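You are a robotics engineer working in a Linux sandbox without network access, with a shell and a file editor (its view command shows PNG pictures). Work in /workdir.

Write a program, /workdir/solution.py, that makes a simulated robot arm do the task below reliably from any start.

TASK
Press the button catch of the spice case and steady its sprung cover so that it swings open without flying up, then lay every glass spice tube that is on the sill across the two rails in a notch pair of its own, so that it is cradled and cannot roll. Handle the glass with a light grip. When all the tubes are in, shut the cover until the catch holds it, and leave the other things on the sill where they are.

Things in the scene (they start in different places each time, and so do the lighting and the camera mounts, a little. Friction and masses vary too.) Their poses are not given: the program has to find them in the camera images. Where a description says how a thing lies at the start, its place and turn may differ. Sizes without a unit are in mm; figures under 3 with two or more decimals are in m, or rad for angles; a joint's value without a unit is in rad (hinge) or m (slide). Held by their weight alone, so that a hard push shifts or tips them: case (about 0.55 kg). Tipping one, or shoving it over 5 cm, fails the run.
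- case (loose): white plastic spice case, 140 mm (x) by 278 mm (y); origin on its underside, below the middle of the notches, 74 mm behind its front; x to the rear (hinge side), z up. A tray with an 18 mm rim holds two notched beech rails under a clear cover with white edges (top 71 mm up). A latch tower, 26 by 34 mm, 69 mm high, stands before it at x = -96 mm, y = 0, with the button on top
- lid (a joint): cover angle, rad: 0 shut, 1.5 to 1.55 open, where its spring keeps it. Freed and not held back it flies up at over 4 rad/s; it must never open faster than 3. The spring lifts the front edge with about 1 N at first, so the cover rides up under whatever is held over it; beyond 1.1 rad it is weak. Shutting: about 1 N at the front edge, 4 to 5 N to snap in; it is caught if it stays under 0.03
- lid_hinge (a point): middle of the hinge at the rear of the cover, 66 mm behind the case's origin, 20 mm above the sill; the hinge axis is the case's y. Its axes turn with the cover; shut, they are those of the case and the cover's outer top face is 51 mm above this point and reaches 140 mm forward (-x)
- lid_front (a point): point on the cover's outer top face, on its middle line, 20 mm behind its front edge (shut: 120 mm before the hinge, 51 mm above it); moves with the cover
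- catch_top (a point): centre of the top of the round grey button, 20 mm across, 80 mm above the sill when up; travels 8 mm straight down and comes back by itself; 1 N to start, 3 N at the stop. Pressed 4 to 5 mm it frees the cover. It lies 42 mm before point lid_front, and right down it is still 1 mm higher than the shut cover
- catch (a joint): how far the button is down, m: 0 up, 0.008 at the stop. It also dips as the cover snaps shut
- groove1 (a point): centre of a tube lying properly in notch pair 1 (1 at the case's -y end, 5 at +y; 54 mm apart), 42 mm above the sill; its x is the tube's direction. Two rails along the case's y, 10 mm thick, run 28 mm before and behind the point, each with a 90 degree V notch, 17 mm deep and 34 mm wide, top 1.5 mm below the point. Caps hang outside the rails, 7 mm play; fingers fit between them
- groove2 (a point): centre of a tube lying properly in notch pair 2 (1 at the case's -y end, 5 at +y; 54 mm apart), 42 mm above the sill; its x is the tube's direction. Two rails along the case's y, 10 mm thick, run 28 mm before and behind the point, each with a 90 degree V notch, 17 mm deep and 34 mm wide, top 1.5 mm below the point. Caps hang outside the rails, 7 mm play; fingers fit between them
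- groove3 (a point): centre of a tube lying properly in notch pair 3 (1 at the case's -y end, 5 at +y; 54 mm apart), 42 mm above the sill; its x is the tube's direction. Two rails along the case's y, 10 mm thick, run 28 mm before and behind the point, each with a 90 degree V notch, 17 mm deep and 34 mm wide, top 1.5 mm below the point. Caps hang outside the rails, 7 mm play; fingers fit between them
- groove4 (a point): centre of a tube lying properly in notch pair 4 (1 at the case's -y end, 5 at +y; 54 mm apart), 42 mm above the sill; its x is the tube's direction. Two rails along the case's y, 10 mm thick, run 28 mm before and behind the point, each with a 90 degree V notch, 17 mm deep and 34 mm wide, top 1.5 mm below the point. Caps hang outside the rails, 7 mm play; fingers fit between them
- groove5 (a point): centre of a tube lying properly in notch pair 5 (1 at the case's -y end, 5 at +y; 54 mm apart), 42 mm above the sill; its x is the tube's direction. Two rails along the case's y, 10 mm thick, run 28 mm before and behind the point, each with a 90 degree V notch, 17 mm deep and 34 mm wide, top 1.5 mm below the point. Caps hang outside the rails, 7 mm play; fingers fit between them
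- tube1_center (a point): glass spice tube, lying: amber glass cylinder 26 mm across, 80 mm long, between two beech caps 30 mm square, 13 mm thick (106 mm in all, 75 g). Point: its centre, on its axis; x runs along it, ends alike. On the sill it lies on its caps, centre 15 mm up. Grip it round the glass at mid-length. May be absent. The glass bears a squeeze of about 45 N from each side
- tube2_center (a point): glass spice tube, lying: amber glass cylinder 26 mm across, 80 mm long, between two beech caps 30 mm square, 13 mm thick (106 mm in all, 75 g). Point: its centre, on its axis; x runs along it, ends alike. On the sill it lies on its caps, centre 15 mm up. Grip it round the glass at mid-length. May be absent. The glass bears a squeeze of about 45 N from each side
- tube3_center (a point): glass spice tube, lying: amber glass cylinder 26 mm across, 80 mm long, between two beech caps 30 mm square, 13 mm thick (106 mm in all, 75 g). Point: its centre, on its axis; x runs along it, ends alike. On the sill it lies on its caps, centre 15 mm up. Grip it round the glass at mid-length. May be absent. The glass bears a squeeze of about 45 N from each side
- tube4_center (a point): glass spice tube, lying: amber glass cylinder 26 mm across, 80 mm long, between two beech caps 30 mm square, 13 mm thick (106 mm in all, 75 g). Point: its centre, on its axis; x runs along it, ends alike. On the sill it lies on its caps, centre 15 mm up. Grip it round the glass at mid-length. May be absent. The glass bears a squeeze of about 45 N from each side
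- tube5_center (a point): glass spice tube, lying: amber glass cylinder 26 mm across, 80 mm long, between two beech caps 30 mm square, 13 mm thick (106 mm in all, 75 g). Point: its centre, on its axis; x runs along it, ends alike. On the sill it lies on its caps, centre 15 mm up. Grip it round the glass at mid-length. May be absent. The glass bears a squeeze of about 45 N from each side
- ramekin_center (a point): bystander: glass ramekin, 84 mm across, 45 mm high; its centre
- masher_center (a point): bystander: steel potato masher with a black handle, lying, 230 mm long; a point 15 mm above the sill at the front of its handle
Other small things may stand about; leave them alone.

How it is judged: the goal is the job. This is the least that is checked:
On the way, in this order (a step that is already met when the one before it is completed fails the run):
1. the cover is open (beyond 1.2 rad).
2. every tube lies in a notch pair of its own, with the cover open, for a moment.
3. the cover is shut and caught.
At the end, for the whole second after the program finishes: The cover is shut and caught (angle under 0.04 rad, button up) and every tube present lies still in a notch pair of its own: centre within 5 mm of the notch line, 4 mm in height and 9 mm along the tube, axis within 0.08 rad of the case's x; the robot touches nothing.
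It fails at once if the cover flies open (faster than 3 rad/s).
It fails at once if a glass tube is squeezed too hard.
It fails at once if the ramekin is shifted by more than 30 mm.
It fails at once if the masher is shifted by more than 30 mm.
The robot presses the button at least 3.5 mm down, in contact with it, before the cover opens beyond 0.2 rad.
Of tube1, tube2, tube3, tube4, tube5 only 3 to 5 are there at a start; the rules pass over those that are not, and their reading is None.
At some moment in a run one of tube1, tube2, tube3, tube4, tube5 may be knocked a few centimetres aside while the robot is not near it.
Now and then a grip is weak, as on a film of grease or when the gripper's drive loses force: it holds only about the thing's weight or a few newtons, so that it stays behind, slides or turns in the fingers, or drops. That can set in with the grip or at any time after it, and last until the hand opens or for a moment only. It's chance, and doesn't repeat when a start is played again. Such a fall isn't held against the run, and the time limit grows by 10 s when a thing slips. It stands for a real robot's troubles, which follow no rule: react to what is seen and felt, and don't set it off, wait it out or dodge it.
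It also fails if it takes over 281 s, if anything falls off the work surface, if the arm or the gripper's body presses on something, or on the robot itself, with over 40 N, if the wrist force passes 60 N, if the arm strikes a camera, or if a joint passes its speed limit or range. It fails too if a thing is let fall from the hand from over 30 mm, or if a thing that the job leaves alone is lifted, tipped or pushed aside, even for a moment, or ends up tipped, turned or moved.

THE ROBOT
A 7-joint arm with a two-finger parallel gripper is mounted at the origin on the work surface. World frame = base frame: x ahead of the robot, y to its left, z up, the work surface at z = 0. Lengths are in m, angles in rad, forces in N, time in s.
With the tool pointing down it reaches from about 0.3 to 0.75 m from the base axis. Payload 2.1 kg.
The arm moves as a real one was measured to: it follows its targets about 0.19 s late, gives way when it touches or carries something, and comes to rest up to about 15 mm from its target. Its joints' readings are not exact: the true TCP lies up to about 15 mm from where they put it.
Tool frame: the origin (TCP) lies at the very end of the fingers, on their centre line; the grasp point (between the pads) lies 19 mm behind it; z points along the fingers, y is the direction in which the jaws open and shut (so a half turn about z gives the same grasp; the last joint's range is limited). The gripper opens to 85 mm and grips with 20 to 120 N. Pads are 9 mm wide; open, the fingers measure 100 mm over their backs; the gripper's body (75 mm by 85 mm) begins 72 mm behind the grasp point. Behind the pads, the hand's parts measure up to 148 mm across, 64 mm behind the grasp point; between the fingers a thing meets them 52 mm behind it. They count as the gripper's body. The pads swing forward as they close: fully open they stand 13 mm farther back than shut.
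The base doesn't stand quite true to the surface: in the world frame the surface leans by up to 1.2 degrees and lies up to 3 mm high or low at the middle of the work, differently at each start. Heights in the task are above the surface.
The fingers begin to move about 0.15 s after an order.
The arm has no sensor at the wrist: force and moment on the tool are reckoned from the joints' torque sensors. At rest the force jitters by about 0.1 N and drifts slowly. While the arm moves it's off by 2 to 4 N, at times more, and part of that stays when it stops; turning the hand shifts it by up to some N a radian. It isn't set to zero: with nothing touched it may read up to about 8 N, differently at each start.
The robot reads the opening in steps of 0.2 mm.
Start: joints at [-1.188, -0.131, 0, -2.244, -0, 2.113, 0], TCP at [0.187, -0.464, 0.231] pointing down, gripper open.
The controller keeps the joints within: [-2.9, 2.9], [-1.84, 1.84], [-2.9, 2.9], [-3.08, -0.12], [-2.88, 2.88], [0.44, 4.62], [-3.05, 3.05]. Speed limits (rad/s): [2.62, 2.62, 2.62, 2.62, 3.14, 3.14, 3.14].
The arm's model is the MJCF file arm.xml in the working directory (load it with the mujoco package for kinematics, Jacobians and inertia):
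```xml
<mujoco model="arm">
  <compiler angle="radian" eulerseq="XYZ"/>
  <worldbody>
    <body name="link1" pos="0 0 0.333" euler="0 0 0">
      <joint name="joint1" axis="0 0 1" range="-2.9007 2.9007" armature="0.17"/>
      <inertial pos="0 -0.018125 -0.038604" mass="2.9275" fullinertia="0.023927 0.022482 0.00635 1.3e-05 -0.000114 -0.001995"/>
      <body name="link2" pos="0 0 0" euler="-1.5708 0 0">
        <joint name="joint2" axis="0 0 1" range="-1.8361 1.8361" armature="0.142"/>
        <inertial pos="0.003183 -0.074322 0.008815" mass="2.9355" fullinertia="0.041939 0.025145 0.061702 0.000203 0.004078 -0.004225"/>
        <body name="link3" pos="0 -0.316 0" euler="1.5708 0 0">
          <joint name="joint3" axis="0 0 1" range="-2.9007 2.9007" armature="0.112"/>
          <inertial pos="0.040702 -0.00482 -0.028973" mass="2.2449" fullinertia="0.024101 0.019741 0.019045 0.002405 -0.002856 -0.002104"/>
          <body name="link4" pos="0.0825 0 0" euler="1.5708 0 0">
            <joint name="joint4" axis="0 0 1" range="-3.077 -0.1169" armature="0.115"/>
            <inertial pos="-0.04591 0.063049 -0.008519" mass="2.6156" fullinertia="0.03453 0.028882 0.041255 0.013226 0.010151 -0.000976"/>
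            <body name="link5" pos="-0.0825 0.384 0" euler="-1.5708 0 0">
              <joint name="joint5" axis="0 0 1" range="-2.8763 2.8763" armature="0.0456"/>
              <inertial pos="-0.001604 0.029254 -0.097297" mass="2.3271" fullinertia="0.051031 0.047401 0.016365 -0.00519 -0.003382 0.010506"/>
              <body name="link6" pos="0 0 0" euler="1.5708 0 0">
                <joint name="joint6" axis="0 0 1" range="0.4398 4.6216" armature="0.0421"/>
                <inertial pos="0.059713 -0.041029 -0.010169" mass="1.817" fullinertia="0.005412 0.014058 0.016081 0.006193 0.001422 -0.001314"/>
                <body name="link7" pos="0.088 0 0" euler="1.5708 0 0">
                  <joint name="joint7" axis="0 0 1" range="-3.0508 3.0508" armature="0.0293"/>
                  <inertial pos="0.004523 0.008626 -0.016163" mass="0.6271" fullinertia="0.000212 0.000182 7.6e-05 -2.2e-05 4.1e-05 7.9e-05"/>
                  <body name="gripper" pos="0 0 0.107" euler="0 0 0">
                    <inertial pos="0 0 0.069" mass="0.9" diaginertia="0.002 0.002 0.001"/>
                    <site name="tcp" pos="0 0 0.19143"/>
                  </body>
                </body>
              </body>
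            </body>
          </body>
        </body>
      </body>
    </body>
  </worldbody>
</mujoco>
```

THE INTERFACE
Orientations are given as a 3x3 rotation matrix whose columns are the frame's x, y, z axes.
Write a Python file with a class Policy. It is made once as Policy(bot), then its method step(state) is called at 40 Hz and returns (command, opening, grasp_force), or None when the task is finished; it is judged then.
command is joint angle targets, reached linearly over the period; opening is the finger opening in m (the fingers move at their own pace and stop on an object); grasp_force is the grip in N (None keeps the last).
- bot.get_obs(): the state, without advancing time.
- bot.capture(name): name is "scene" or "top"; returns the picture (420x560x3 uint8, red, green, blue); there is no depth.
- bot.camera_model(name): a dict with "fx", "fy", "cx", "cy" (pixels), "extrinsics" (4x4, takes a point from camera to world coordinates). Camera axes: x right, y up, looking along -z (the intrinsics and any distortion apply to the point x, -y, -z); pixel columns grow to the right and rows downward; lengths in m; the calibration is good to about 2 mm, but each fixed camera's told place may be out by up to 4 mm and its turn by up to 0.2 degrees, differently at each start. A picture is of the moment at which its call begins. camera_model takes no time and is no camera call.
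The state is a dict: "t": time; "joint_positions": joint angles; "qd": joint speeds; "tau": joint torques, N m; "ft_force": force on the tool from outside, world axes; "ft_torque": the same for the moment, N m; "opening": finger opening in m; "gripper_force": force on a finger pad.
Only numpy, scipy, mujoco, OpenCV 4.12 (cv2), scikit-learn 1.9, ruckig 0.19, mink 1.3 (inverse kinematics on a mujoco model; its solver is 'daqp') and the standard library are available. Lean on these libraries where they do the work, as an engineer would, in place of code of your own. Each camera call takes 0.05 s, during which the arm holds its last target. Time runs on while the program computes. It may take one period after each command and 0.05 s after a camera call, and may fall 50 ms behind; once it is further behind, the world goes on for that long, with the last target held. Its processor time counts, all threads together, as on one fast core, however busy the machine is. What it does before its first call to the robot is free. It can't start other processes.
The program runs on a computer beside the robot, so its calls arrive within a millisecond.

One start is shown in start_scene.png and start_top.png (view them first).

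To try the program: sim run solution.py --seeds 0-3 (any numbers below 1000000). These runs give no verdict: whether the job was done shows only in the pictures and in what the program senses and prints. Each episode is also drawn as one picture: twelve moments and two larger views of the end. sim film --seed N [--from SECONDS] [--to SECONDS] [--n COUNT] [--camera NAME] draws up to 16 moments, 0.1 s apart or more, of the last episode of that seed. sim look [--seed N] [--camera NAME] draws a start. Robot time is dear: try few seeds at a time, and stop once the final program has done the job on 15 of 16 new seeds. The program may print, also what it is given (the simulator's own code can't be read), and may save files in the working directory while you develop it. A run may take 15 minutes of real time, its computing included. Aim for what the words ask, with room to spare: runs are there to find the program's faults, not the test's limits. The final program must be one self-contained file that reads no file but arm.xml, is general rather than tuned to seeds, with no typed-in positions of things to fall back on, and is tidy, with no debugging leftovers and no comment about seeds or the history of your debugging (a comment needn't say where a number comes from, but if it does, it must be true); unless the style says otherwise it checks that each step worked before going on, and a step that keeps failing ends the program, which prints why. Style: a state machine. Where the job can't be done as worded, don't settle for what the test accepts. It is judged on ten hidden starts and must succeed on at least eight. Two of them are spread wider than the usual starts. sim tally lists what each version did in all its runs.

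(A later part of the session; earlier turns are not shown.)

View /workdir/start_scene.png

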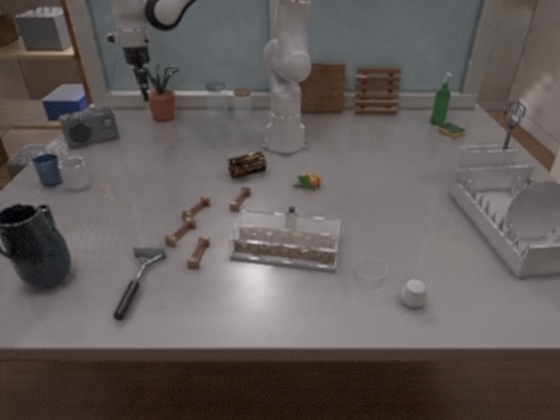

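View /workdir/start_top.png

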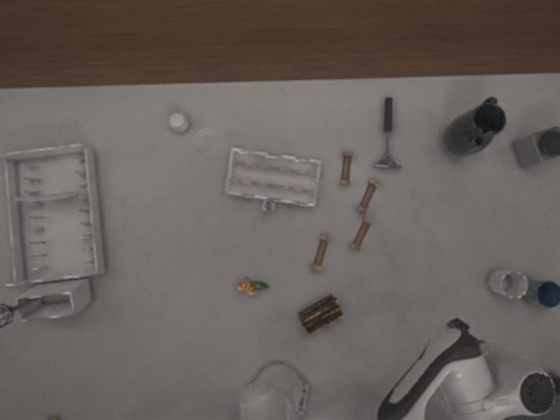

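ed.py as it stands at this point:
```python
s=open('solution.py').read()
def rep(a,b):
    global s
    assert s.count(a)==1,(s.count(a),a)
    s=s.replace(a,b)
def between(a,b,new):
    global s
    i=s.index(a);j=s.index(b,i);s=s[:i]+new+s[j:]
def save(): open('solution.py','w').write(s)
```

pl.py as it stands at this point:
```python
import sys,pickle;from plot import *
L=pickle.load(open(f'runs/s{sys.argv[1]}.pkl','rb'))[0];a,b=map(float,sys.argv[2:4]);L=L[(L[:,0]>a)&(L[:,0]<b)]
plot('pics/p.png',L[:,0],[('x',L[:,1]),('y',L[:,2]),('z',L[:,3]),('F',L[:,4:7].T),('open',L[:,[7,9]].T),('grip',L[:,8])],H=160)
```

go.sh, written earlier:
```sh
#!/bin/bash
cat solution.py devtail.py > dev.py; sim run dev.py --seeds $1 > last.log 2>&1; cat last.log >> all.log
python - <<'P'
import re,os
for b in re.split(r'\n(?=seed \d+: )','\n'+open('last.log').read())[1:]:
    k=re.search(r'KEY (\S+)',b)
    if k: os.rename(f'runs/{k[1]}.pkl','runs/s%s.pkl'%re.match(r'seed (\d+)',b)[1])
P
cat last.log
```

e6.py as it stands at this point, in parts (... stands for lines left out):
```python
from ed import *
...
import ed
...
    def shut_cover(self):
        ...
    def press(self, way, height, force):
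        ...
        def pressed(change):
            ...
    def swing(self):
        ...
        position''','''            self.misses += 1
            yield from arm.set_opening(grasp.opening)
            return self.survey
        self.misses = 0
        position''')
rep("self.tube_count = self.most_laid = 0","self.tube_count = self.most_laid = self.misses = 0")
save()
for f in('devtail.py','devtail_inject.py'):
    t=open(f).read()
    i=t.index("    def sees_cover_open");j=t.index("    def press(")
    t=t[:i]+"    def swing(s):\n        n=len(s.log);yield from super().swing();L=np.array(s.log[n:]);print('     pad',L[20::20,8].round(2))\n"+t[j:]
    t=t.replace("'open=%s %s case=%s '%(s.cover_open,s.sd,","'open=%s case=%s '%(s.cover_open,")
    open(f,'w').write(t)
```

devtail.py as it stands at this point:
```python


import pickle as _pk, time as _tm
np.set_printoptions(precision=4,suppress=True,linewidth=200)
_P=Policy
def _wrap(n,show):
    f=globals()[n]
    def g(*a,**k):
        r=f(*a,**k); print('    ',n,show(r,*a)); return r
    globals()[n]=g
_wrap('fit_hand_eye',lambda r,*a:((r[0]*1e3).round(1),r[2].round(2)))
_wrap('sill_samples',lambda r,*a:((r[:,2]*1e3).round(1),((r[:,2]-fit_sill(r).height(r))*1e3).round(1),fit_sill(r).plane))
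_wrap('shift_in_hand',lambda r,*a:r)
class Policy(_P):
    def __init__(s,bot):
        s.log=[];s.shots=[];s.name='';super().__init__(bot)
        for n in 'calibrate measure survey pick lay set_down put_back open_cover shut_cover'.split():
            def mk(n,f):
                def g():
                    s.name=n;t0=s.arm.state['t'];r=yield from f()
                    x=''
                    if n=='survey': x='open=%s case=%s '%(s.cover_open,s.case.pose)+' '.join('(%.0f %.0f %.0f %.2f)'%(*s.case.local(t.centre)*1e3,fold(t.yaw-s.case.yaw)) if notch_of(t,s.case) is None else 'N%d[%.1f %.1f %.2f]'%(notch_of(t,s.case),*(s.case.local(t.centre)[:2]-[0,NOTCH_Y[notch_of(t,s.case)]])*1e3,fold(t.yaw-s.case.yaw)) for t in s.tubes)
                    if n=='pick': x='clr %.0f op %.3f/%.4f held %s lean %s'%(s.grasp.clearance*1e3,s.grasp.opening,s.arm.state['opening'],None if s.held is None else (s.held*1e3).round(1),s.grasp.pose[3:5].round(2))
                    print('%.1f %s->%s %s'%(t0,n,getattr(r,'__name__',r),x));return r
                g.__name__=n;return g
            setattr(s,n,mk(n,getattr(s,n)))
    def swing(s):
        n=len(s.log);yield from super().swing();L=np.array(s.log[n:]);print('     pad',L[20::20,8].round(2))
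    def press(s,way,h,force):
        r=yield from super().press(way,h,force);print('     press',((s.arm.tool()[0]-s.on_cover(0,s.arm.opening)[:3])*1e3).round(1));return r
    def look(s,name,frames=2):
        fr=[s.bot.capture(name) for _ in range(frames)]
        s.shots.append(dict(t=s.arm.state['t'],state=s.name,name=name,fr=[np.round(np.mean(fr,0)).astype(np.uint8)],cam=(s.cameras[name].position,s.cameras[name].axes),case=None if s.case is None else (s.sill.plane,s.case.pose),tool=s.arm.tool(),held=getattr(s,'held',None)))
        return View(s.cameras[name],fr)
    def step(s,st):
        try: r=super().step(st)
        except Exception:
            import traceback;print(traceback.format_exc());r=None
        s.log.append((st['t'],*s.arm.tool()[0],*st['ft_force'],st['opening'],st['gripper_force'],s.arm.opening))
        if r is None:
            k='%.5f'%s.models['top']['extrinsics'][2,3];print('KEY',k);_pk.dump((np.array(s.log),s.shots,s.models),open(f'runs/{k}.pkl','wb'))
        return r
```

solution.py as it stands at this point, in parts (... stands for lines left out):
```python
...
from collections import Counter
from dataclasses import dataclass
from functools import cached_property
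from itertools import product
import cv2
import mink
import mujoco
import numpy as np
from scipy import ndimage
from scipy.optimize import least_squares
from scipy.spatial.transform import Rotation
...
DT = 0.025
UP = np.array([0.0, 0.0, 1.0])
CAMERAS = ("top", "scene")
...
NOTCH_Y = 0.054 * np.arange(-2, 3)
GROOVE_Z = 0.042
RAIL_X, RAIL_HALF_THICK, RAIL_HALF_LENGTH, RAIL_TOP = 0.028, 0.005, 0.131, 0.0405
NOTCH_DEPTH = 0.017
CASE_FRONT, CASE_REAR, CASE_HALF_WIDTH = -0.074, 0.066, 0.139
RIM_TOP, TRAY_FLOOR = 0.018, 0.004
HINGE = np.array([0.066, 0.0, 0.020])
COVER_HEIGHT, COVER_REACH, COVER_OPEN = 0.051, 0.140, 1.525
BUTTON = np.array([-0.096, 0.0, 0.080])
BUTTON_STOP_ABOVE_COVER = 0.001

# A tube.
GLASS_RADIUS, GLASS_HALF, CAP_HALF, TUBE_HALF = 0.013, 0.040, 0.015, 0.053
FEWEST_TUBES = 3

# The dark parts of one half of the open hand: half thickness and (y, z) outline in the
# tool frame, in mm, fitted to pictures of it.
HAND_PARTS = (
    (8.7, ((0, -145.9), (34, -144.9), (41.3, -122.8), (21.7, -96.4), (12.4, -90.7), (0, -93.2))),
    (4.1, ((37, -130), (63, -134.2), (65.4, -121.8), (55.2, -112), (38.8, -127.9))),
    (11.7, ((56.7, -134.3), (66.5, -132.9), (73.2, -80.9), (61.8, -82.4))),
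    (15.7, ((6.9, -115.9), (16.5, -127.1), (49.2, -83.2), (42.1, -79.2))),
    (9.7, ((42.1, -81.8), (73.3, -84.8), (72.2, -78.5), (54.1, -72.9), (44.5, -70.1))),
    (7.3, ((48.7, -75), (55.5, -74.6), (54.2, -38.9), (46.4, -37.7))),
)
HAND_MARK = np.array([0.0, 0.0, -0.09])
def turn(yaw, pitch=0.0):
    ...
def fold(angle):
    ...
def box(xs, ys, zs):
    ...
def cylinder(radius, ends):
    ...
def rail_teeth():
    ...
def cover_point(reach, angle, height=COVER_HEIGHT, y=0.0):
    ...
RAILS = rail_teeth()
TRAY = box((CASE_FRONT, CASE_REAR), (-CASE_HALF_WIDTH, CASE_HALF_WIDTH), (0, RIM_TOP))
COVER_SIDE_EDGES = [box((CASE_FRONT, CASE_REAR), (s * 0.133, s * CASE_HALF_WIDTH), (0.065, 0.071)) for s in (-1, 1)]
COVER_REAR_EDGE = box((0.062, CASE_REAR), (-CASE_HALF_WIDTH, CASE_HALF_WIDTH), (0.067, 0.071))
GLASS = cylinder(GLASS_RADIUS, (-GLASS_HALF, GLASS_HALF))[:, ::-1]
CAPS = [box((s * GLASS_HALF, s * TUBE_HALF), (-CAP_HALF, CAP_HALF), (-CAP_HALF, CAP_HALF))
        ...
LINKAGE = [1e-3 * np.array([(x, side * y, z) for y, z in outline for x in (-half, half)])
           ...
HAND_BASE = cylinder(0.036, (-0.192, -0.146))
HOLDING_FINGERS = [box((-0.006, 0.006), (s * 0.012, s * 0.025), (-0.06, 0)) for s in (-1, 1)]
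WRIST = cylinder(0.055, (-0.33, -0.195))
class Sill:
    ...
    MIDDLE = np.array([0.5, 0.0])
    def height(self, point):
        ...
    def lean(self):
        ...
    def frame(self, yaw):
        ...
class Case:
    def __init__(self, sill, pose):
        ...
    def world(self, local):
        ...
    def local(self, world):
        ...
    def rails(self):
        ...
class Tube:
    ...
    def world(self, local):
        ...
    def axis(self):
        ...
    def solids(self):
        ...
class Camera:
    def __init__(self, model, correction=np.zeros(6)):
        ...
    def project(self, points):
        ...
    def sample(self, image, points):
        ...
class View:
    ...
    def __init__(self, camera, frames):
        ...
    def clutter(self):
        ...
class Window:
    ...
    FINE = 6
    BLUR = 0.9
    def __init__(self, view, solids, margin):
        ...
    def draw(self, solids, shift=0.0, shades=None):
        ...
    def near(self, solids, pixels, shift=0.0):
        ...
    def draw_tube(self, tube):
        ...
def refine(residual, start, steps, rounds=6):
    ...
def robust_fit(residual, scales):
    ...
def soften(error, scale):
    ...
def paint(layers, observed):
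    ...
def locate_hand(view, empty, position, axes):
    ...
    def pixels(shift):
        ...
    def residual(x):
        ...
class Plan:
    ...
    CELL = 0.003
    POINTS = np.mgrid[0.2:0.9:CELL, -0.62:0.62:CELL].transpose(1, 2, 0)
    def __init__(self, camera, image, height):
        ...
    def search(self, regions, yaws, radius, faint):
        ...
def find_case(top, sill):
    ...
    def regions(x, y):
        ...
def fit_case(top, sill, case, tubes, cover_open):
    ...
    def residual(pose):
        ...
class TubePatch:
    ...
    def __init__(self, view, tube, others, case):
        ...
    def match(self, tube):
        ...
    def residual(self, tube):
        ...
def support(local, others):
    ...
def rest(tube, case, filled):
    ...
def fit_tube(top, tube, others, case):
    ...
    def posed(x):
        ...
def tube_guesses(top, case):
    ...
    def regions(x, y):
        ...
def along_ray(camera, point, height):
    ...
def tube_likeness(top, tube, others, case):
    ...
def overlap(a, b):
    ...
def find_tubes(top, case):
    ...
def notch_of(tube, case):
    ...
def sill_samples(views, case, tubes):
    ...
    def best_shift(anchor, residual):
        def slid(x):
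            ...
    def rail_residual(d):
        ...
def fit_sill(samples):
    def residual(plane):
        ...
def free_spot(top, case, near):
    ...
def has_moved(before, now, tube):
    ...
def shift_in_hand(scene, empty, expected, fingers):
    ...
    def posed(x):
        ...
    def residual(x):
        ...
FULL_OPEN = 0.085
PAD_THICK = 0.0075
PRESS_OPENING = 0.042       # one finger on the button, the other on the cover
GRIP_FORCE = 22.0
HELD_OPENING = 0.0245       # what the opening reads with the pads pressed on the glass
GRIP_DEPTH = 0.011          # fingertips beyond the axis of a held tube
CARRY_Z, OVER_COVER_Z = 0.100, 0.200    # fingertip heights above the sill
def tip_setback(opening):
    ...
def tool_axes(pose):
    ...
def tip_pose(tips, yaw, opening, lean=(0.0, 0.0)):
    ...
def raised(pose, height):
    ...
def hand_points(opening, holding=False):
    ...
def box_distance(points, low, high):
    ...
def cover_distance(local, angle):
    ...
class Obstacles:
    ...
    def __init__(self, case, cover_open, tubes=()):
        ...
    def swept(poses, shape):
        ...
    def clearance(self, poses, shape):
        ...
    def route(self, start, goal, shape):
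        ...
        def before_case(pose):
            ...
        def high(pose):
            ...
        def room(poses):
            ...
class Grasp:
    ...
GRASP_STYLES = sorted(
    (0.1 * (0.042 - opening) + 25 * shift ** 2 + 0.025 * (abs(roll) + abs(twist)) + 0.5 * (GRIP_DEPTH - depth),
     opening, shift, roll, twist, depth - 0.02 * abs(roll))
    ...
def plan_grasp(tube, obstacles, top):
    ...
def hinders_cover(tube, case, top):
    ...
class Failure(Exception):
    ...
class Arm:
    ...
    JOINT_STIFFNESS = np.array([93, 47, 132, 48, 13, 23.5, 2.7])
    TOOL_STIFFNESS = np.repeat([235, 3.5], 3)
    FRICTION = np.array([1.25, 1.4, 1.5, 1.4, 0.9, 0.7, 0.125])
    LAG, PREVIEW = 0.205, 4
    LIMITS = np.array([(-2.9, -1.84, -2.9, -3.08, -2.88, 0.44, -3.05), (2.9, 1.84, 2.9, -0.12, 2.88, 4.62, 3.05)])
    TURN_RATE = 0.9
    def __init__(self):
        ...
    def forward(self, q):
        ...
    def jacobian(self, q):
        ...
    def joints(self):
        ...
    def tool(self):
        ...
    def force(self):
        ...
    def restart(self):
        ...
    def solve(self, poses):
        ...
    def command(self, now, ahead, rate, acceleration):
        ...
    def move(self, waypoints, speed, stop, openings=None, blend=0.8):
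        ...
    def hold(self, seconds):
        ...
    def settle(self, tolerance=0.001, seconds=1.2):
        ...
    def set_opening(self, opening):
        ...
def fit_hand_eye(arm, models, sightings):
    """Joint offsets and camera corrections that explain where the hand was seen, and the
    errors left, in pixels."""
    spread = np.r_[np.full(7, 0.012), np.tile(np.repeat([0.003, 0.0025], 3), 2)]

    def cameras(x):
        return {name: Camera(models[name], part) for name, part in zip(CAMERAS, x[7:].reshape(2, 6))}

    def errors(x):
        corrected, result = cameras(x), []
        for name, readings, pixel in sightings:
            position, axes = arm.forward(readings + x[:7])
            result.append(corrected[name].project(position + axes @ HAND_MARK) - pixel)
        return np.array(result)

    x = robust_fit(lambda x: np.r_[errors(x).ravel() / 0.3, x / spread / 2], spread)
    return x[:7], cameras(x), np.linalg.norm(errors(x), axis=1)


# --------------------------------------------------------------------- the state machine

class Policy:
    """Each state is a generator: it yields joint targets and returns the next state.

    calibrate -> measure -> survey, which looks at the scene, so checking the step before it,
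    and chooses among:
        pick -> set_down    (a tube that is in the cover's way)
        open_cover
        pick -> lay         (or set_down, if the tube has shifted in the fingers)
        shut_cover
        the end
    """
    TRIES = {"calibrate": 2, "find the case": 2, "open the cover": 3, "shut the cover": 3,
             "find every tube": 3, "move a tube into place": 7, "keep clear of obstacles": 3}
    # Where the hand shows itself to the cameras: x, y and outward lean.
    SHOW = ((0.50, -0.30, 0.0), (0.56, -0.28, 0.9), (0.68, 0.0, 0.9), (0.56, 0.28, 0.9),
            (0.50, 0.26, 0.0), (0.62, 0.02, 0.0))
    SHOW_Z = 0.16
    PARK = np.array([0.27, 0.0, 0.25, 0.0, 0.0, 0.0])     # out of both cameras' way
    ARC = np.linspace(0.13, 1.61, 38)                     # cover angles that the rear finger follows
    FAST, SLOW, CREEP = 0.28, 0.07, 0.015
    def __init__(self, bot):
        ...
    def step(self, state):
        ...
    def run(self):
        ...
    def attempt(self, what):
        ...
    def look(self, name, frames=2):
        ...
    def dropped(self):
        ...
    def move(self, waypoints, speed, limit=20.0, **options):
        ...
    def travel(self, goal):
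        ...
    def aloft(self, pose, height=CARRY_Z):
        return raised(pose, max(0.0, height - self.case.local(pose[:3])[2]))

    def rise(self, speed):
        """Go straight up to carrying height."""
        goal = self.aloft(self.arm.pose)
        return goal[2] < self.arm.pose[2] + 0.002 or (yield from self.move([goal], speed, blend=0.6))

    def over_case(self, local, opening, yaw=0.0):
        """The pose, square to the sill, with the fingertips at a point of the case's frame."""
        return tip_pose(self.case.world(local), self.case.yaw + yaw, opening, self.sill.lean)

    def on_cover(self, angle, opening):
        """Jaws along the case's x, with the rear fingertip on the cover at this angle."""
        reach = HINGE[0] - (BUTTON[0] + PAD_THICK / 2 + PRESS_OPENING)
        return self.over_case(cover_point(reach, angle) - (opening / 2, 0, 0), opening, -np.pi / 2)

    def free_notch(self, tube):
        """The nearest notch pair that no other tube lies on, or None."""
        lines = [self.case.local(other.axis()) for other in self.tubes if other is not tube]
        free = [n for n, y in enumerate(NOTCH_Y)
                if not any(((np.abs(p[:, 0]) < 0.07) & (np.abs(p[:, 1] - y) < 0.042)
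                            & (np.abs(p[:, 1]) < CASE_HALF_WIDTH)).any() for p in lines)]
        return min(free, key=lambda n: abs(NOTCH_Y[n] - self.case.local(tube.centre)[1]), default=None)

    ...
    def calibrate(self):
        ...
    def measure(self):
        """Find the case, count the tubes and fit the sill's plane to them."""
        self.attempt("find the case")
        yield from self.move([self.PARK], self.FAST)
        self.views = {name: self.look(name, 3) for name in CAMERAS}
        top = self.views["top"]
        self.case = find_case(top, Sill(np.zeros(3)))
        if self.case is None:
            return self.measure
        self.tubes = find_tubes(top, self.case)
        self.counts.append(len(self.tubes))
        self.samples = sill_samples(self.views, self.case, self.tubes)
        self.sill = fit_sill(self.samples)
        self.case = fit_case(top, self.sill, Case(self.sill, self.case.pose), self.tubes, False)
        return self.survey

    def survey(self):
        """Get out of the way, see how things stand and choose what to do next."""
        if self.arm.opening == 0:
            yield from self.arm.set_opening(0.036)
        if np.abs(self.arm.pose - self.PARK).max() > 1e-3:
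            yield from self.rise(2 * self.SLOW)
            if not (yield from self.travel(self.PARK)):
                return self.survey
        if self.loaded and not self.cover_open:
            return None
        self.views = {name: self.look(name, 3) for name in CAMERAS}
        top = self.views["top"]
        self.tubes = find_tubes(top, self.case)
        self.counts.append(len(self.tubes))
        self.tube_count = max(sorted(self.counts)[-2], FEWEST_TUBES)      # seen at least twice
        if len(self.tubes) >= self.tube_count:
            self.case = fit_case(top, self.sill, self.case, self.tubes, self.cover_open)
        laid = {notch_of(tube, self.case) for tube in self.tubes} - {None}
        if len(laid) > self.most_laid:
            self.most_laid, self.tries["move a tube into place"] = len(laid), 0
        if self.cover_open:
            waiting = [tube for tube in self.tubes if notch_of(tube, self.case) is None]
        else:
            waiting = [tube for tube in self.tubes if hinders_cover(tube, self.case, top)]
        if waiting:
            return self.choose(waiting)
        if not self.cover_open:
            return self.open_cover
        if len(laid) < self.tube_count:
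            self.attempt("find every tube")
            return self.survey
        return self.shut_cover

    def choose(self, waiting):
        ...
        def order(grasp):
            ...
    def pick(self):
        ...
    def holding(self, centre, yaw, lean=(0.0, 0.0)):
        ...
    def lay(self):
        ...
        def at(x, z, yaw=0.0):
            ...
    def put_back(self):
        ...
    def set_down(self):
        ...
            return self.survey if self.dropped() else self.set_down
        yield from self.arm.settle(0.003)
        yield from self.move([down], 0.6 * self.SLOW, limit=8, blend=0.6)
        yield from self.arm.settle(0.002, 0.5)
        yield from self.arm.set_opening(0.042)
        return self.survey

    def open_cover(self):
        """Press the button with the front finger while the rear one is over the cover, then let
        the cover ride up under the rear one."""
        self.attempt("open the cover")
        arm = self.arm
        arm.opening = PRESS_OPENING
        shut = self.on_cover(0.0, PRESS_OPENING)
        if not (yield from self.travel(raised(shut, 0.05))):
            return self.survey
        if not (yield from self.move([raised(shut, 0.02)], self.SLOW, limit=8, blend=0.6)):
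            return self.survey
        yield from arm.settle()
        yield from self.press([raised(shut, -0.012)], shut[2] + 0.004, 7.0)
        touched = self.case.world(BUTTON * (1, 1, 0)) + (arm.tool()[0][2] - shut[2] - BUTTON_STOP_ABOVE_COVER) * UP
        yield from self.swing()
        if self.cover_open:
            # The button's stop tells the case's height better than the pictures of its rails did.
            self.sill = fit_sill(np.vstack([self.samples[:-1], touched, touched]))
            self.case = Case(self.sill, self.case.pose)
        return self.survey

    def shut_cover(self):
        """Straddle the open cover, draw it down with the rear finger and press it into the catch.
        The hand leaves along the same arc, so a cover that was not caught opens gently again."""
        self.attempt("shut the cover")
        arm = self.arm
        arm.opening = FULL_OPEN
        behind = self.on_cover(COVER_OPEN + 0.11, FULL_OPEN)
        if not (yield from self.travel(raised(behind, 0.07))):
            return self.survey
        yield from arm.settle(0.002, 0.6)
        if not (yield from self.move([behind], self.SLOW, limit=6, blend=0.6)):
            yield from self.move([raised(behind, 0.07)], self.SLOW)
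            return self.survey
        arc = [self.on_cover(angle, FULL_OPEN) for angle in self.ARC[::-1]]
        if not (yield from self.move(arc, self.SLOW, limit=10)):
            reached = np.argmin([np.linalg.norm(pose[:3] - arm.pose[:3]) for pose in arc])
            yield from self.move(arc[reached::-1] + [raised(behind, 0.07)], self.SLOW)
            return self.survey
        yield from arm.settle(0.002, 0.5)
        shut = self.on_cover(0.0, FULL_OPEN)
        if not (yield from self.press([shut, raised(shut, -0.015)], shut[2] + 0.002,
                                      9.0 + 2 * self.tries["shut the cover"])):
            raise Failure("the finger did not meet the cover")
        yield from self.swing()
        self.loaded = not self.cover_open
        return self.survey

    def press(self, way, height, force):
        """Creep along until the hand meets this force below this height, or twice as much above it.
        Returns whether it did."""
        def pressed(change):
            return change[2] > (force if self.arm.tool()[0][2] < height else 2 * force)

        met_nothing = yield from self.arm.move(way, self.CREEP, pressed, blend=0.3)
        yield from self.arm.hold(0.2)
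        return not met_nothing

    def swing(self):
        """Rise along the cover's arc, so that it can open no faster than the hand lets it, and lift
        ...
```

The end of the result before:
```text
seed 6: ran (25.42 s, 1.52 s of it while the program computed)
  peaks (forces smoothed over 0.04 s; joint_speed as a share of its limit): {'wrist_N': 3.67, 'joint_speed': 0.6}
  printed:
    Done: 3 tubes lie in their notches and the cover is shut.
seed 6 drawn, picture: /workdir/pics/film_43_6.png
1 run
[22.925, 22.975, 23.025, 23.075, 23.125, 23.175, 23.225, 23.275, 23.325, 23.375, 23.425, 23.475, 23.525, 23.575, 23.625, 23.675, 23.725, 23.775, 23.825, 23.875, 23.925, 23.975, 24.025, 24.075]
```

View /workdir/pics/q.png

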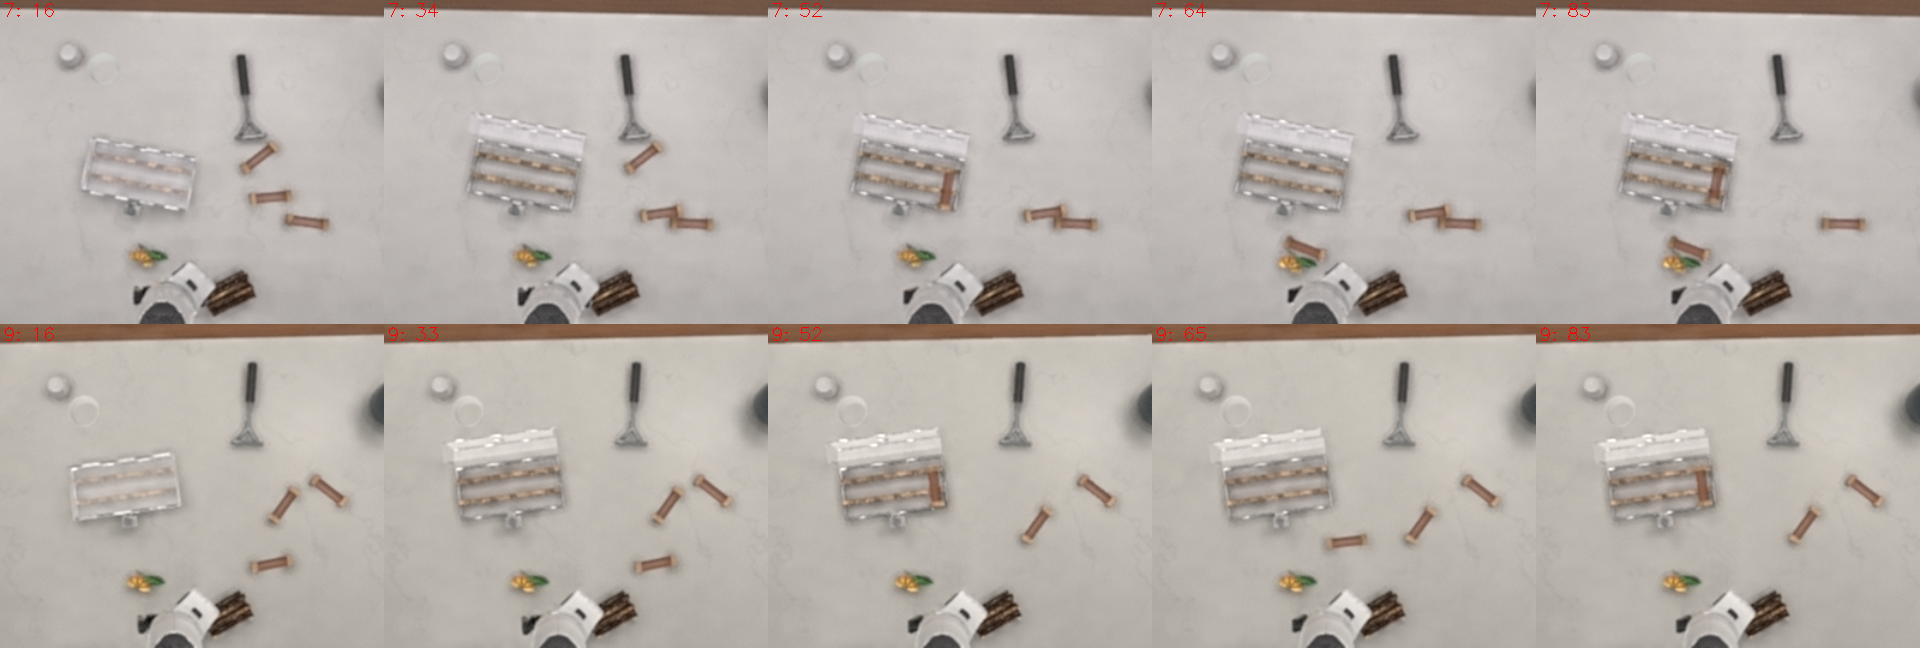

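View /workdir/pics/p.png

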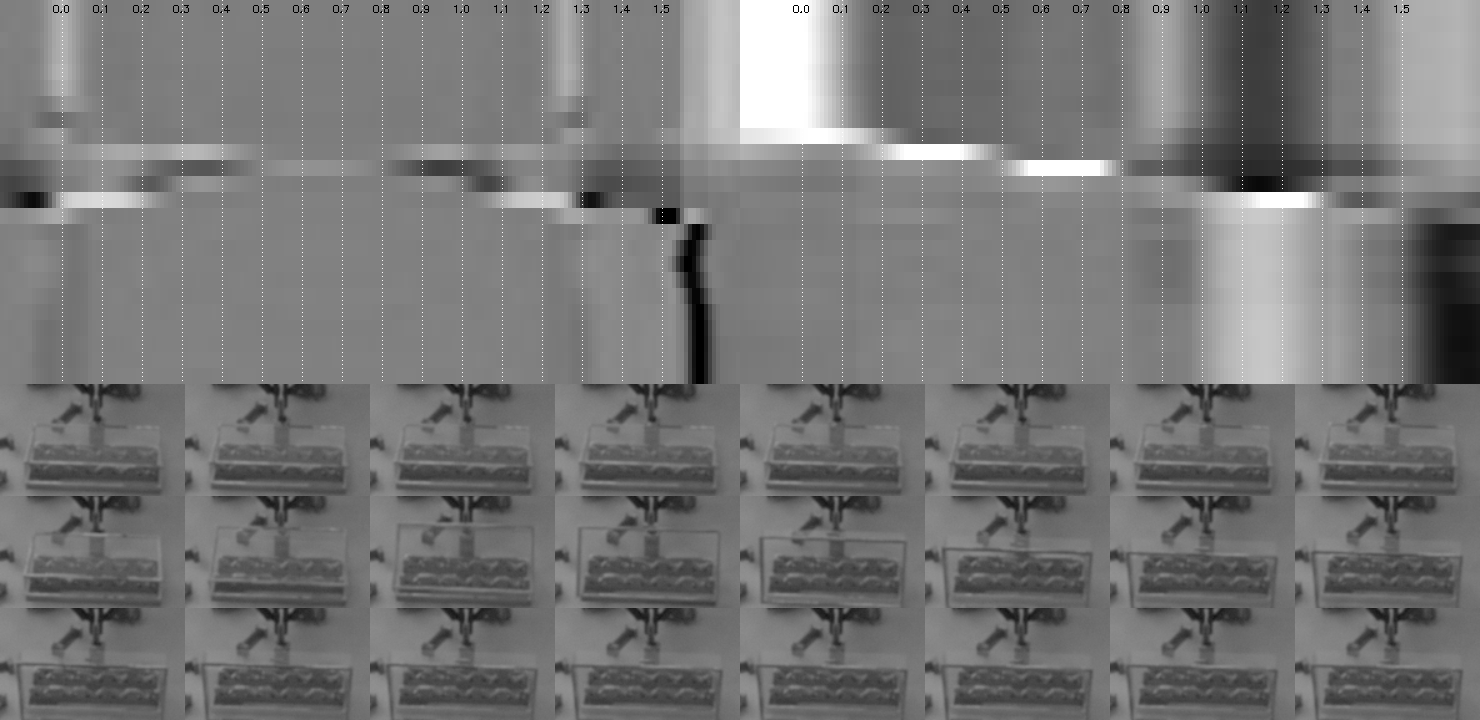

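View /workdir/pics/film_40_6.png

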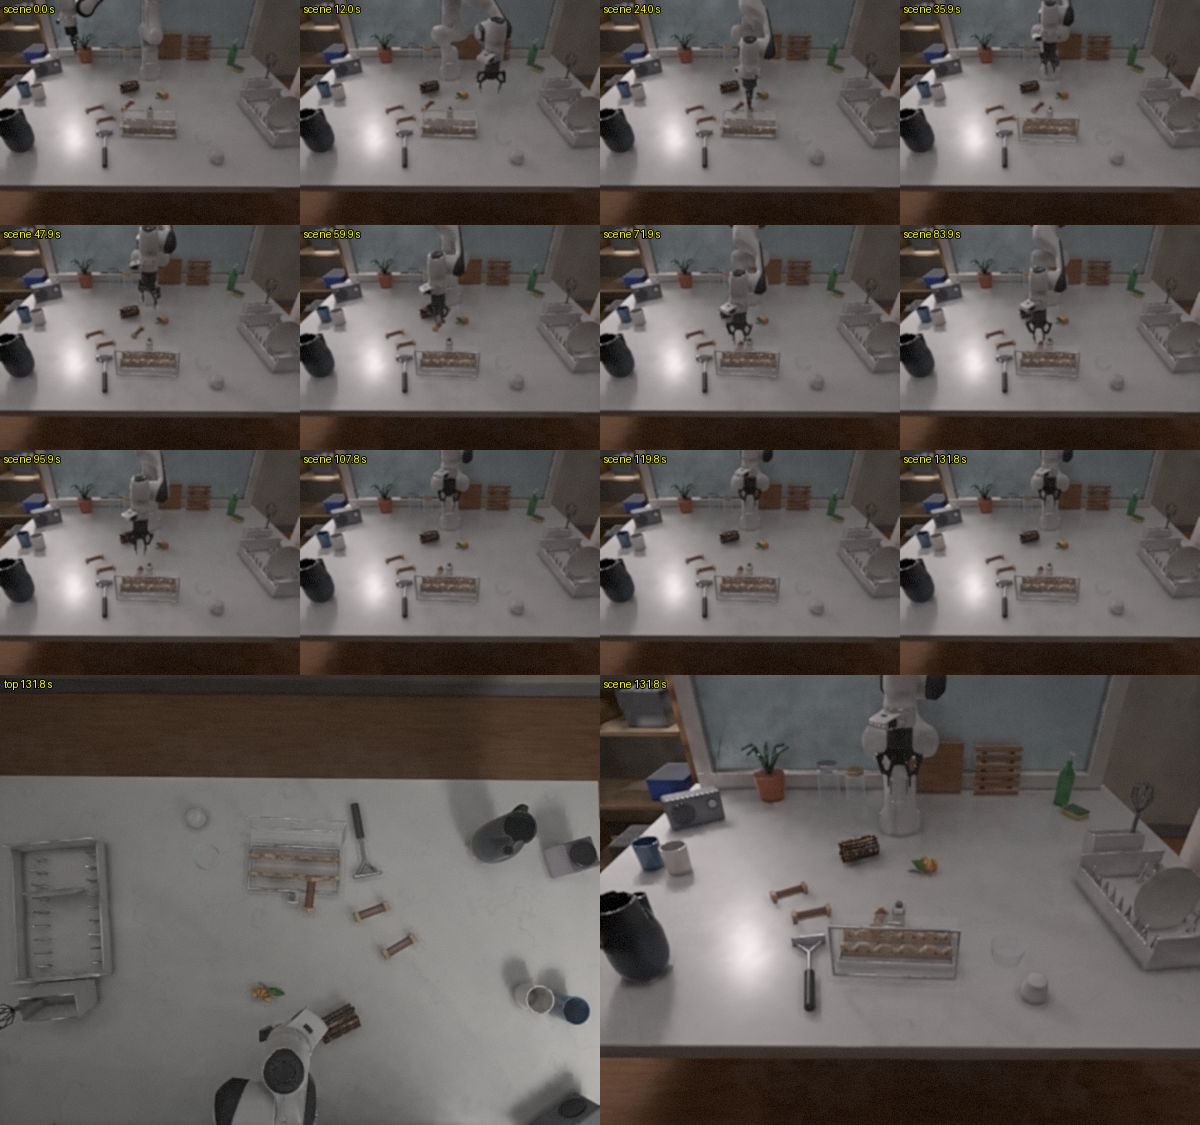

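```bash
cd /workdir; cat > e7.py <<'E'
from ed import *
between("    def over_case(self","    def free_notch",'''    def on_cover(self, angle, opening, rock=0.0):
        """Jaws along the case's x, with the rear fingertip on the cover at this angle.
        rock turns the hand about that fingertip so as to lift the front one."""
        reach = HINGE[0] - (BUTTON[0] + PAD_THICK / 2 + PRESS_OPENING)
        tips = cover_point(reach, angle) + (-opening / 2, 0, rock * (opening + PAD_THICK) / 2)
        lean = self.sill.lean + rock * self.case.axes[:2, 1]
        return tip_pose(self.case.world(tips), self.case.yaw - np.pi / 2, opening, lean)

''')
between("    def open_cover(self)","    def shut_cover",'''    def open_cover(self):
        """Put the rear finger on the cover, rock the front one down on the button, so that the
        cover is already held when the catch lets go, and let it ride up under the rear finger."""
        self.attempt("open the cover")
        arm = self.arm
        arm.opening = PRESS_OPENING
        touching = self.on_cover(0.0, PRESS_OPENING, rock=0.11)
        if not (yield from self.travel(raised(touching, 0.05))):
            return self.survey
        if not (yield from self.move([raised(touching, 0.016)], self.SLOW, limit=8, blend=0.6)):
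            return self.survey
        yield from arm.settle()
        if not (yield from self.press([raised(touching, -0.014)], 6.0)):
            return self.survey
        higher = arm.tool()[0][2] - touching[2]
        yield from self.move([raised(self.on_cover(0.0, PRESS_OPENING), higher + 0.0005)], self.CREEP, blend=1.6)
        yield from arm.hold(0.2)
        yield from self.swing()
        if self.cover_open:
            # The touch tells the case's height better than the pictures of its rails did.
            touched = self.case.world(cover_point(COVER_REACH, 0.0) * (1, 1, 0)) + higher * UP
            self.sill = fit_sill(np.vstack([self.samples[:-1], touched, touched]))
            self.case = Case(self.sill, self.case.pose)
        return self.survey

''')
rep("BUTTON_STOP_ABOVE_COVER = 0.001\n","")
rep('''raised(shut, -0.015)], shut[2] + 0.002,
                                      9.0 + 2 * self.tries["shut the cover"])):''','''raised(shut, -0.018)], 11.0 + 2 * self.tries["shut the cover"])):''')
between("    def press(self","        met_nothing",'''    def press(self, way, force):
        """Creep along until the fingertips meet this force, and return whether they did. The pads
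        read it, as the mean of the two, without the error that the arm's own estimate has."""
        def pressed(change):
            return 2 * self.arm.state["gripper_force"] > force or change[2] > force + 8

''')
rep('''    PARK = np.array([0.27, 0.0, 0.25, 0.0, 0.0, 0.0])     # out of both cameras' way
''','''    # Where the hand waits while the cameras look; it changes over when a tube is not in sight.
    PARKS = np.array([(0.27, 0.0, 0.25, 0.0, 0.0, 0.0), (0.2, -0.42, 0.25, 0.0, 0.0, -0.8)])
''')
rep('''    ARC = np.linspace(0.13, 1.61, 38)                     # cover angles that the rear finger follows
''','''    # Cover angles that the rear finger follows.
    ARC = np.linspace(0.13, 1.61, 38)
''')
rep('''        yield from self.move([self.PARK], self.FAST)
''','''        at_start = self.views["top"]
        at_start.camera = self.cameras["top"]
        yield from self.move([self.PARKS[0]], self.FAST)
''')
rep('''        self.counts.append(len(self.tubes))
        self.samples''','''        self.counts.append(len(self.tubes))
        self.tube_count = max(len(find_tubes(at_start, self.case)), FEWEST_TUBES)
        self.samples''')
rep("max(sorted(self.counts)[-2], FEWEST_TUBES)      # seen at least twice","max(self.tube_count, sorted(self.counts)[-2])      # as many as were seen twice")
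rep('''        if np.abs(self.arm.pose - self.PARK).max() > 1e-3:''','''        park = self.PARKS[self.tries["find every tube"] % 2]
        if np.abs(self.arm.pose - park).max() > 1e-3:''')
rep("self.travel(self.PARK)","self.travel(park)")
rep('''"find the case": 2, ''','')
rep('''        self.attempt("find the case")
''','')
rep('''        if self.case is None:
            return self.measure''','''        if self.case is None:
            raise Failure("the case is not in sight")''')
rep('''"find every tube": 3''','''"find every tube": 4''')
save()
t=open('devtail.py').read()
i=t.index("    def swing(s)");j=t.index("    def look(")
t=t[:i]+'''    def swing(s):
        print('     before swing',((s.arm.tool()[0]-s.on_cover(0,s.arm.opening)[:3])*1e3).round(1))
        n=len(s.log);yield from super().swing();L=np.array(s.log[n:]);print('     pad min per .5s',L[:200,8].reshape(-1,20).min(1).round(2))
'''+t[j:]
open('devtail.py','w').write(t)
E
python e7.py; ./go.sh 16,18,10 | grep -v "shift_in\|fit_hand"; python pl.py 16 20 31
```

View /workdir/pics/p.png

```text
seed 16: ran (167.69 s, 6.39 s of it while the program computed)
  peaks (forces smoothed over 0.04 s; joint_speed as a share of its limit): {'wrist_N': 11.97, 'joint_speed': 0.6}
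  printed:
    0.0 calibrate->measure 
         sill_samples (array([5.7, 6. , 3.9, 4.3, 9.4, 3.9]), array([ 0.4,  0.5, -0.9, -0.5,  5.7,  0.1]), array([ 0.0045, -0.0016, -0.0028]))
    13.4 measure->survey 
    15.8 survey->open_cover open=False case=[ 0.6395  0.1493 -0.0604] (-58 -482 15 1.32) (-274 -439 15 -1.17) (-200 -222 15 -0.24) (-100 -269 15 -0.91) (-171 144 15 -0.02)
         before swing [ 0.1  0.2 -1. ]
         pad min per .5s [1.53 0.64 0.74 0.62 0.28 0.23 0.27 0.12 0.   0.  ]
    15.8 open_cover->survey 
    34.0 survey->pick open=True case=[ 0.6403  0.1471 -0.0603] (-59 -479 15 1.32) (-201 -220 15 -0.24) (-275 -437 15 -1.17) (-101 -267 15 -0.91) (-172 147 15 -0.02)
    36.7 pick->lay clr 85 op 0.042/0.0242 held [ -0.3   0.  -10.6] lean [0. 0.]
    45.3 lay->survey 
    56.0 survey->pick open=True case=[ 0.6404  0.1473 -0.0606] (-59 -480 15 1.32) (-275 -437 15 -1.17) (-201 -221 15 -0.24) (-100 -268 15 -0.91) N4[-1.2 0.9 -0.00]
    58.5 pick->lay clr 60 op 0.042/0.0242 held [ -0.3   0.  -11.2] lean [0. 0.]
    66.2 lay->survey 
    76.6 survey->pick open=True case=[ 0.6405  0.1473 -0.0594] (-59 -480 15 1.32) (-275 -437 15 -1.18) (-101 -267 15 -0.93) N0[-2.1 1.0 -0.00] N4[-1.1 0.9 -0.01]
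    78.7 pick->lay clr 104 op 0.042/0.0238 held [ -0.1   0.  -10.6] lean [0. 0.]
    88.0 lay->survey 
    98.7 survey->pick open=True case=[ 0.6406  0.1472 -0.0577] (-60 -480 15 1.31) (-276 -437 15 -1.18) N0[-2.3 0.9 -0.00] N1[-1.3 1.3 -0.02] N4[-0.8 0.7 -0.01]
    100.8 pick->lay clr 159 op 0.042/0.0242 held [ -0.3   0.  -10.8] lean [0. 0.]
    110.2 lay->survey 
    121.3 survey->pick open=True case=[ 0.6407  0.1471 -0.0566] (-61 -479 15 1.31) N0[-2.5 1.0 -0.00] N1[-1.5 1.3 -0.02] N2[0.7 0.3 -0.01] N4[-0.8 0.7 -0.01]
    123.6 pick->lay clr 311 op 0.042/0.0242 held [  0.1   0.  -11.1] lean [0. 0.]
    132.0 lay->survey 
    143.4 survey->shut_cover open=True case=[ 0.6407  0.1472 -0.0565] N0[-2.5 1.0 -0.00] N3[-2.1 0.6 -0.01] N1[-1.5 1.2 -0.02] N2[0.8 0.3 -0.01] N4[-0.7 0.5 -0.01]
         before swing [-0.4 -0.3 -0.3]
         pad min per .5s [0. 0. 0. 0. 0. 0. 0. 0. 0. 0.]
    145.8 shut_cover->survey 
    163.6 survey->None open=False case=[ 0.6407  0.1472 -0.0565] N0[-2.5 1.0 -0.00] N3[-2.1 0.6 -0.01] N1[-1.5 1.2 -0.02] N2[0.8 0.3 -0.01] N4[-0.7 0.5 -0.01]
    Done: 5 tubes lie in their notches and the cover is shut.
    KEY 1.39098
seed 18: ran (167.65 s, 6.25 s of it while the program computed)
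  peaks (forces smoothed over 0.04 s; joint_speed as a share of its limit): {'wrist_N': 11.8, 'joint_speed': 0.6}
  printed:
    0.0 calibrate->measure 
         sill_samples (array([-3.1, -3.6, -0.3, -1.8,  1.9,  4.1]), array([-0.5,  0.2,  0. , -0. , -0.5,  1.1]), array([-0.0004,  0.0228,  0.0043]))
    13.1 measure->survey 
    15.4 survey->open_cover open=False case=[ 0.643   0.0235 -0.1671] (-69 -504 15 1.01) (-181 -364 15 1.21) (-38 -304 15 1.34) (-114 -276 15 0.62) (-129 279 15 1.53)
         before swing [0.3 0.1 0.6]
         pad min per .5s [1.57 0.84 0.84 0.74 0.26 0.25 0.25 0.1  0.   0.  ]
    15.4 open_cover->survey 
    33.4 survey->pick open=True case=[ 0.6437  0.0243 -0.1684] (-69 -505 15 1.01) (-181 -365 15 1.21) (-38 -305 15 1.34) (-114 -277 15 0.62) (-130 278 15 1.53)
    36.3 pick->lay clr 35 op 0.042/0.0242 held [ -0.1  -0.  -11. ] lean [0. 0.]
    45.7 lay->survey 
    55.6 survey->pick open=True case=[ 0.6436  0.0236 -0.166 ] (-39 -304 15 1.34) (-70 -504 15 1.01) (-182 -365 15 1.21) (-129 279 15 1.53) N0[-0.8 1.5 -0.01]
    57.7 pick->lay clr 170 op 0.042/0.0242 held [  0.2   0.  -11. ] lean [0. 0.]
    66.3 lay->survey 
    76.4 survey->pick open=True case=[ 0.6437  0.0242 -0.1657] (-39 -305 15 1.34) (-71 -505 15 1.01) (-182 -365 15 1.21) N0[-0.8 0.8 -0.01] N4[-1.6 0.8 0.00]
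    78.7 pick->lay clr 72 op 0.042/0.0242 held [  0.2  -0.  -10.7] lean [0. 0.]
    87.1 lay->survey 
    97.6 survey->pick open=True case=[ 0.6437  0.0242 -0.1661] (-70 -505 15 1.01) (-182 -365 15 1.21) N1[-1.3 0.5 0.02] N0[-0.8 0.9 -0.01] N4[-1.7 0.8 0.01]
    99.7 pick->lay clr 108 op 0.042/0.0242 held [ -0.  -0. -11.] lean [0. 0.]
    109.0 lay->survey 
    120.0 survey->pick open=True case=[ 0.6435  0.0242 -0.1665] (-70 -505 15 1.01) N1[-1.2 0.6 0.02] N2[-1.0 0.2 -0.01] N0[-0.6 1.0 -0.01] N4[-1.4 0.9 0.00]
    122.2 pick->lay clr 334 op 0.042/0.0242 held [  0.2  -0.  -10.4] lean [0. 0.]
    131.1 lay->survey 
    142.8 survey->shut_cover open=True case=[ 0.6436  0.0243 -0.1674] N1[-1.1 0.5 0.02] N3[-2.3 0.1 -0.01] N2[-1.0 0.2 -0.01] N4[-1.6 0.7 0.00] N0[-0.6 0.9 -0.01]
         before swing [ 1.1  0.1 -0.4]
         pad min per .5s [0. 0. 0. 0. 0. 0. 0. 0. 0. 0.]
    145.0 shut_cover->survey 
    163.5 survey->None open=False case=[ 0.6436  0.0243 -0.1674] N1[-1.1 0.5 0.02] N3[-2.3 0.1 -0.01] N2[-1.0 0.2 -0.01] N4[-1.6 0.7 0.00] N0[-0.6 0.9 -0.01]
    Done: 5 tubes lie in their notches and the cover is shut.
    KEY 1.39094
seed 10: ran (123.39 s, 4.14 s of it while the program computed)
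  peaks (forces smoothed over 0.04 s; joint_speed as a share of its limit): {'wrist_N': 12.27, 'joint_speed': 0.6}
  printed:
    0.0 calibrate->measure 
         sill_samples (array([3.6, 0.6, 5.8, 5.2]), array([ 0.5, -0.5, -0.4,  0.5]), array([0.0034, 0.0074, 0.0052]))
    13.4 measure->survey 
    15.8 survey->open_cover open=False case=[ 0.6031  0.0928 -0.1416] (-36 -223 15 0.27) (-33 -540 15 -1.29) (-29 319 15 -0.36)
         before swing [ 0.1 -0.   1.1]
         pad min per .5s [1.71 0.88 0.88 0.82 0.27 0.25 0.26 0.09 0.   0.  ]
    15.8 open_cover->survey 
    33.0 survey->pick open=True case=[ 0.6033  0.0925 -0.1417] (-36 -223 15 0.27) (-33 -540 15 -1.29) (-30 319 15 -0.35)
    35.8 pick->lay clr 82 op 0.042/0.0249 held [ -0.1  -0.  -10.6] lean [0. 0.]
    45.1 lay->survey 
    55.5 survey->pick open=True case=[ 0.6032  0.092  -0.1414] (-33 -539 15 -1.29) (-30 320 15 -0.35) N0[-0.7 0.4 0.00]
    57.4 pick->lay clr 147 op 0.042/0.0242 held [  0.3  -0.  -10.5] lean [0. 0.]
    66.2 lay->survey 
    76.6 survey->pick open=True case=[ 0.6033  0.0922 -0.1408] (-33 -539 15 -1.29) N0[-0.7 0.2 -0.00] N4[-0.2 -0.2 -0.01]
    78.8 pick->lay clr 357 op 0.042/0.0242 held [  0.2  -0.  -10.9] lean [0. 0.]
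    87.6 lay->survey 
    98.9 survey->shut_cover open=True case=[ 0.6033  0.0922 -0.141 ] N0[-0.6 0.4 0.00] N4[-0.2 -0.2 -0.01] N1[1.0 -0.3 -0.00]
         before swing [ 1.   0.6 -0.6]
         pad min per .5s [0. 0. 0. 0. 0. 0. 0. 0. 0. 0.]
    100.8 shut_cover->survey 
    119.2 survey->None open=False case=[ 0.6033  0.0922 -0.141 ] N0[-0.6 0.4 0.00] N4[-0.2 -0.2 -0.01] N1[1.0 -0.3 -0.00]
    Done: 3 tubes lie in their notches and the cover is shut.
    KEY 1.39916
seed 10 drawn, picture: /workdir/pics/film_46_10.png
seed 16 drawn, picture: /workdir/pics/film_46_16.png
seed 18 drawn, picture: /workdir/pics/film_46_18.png
3 run
```

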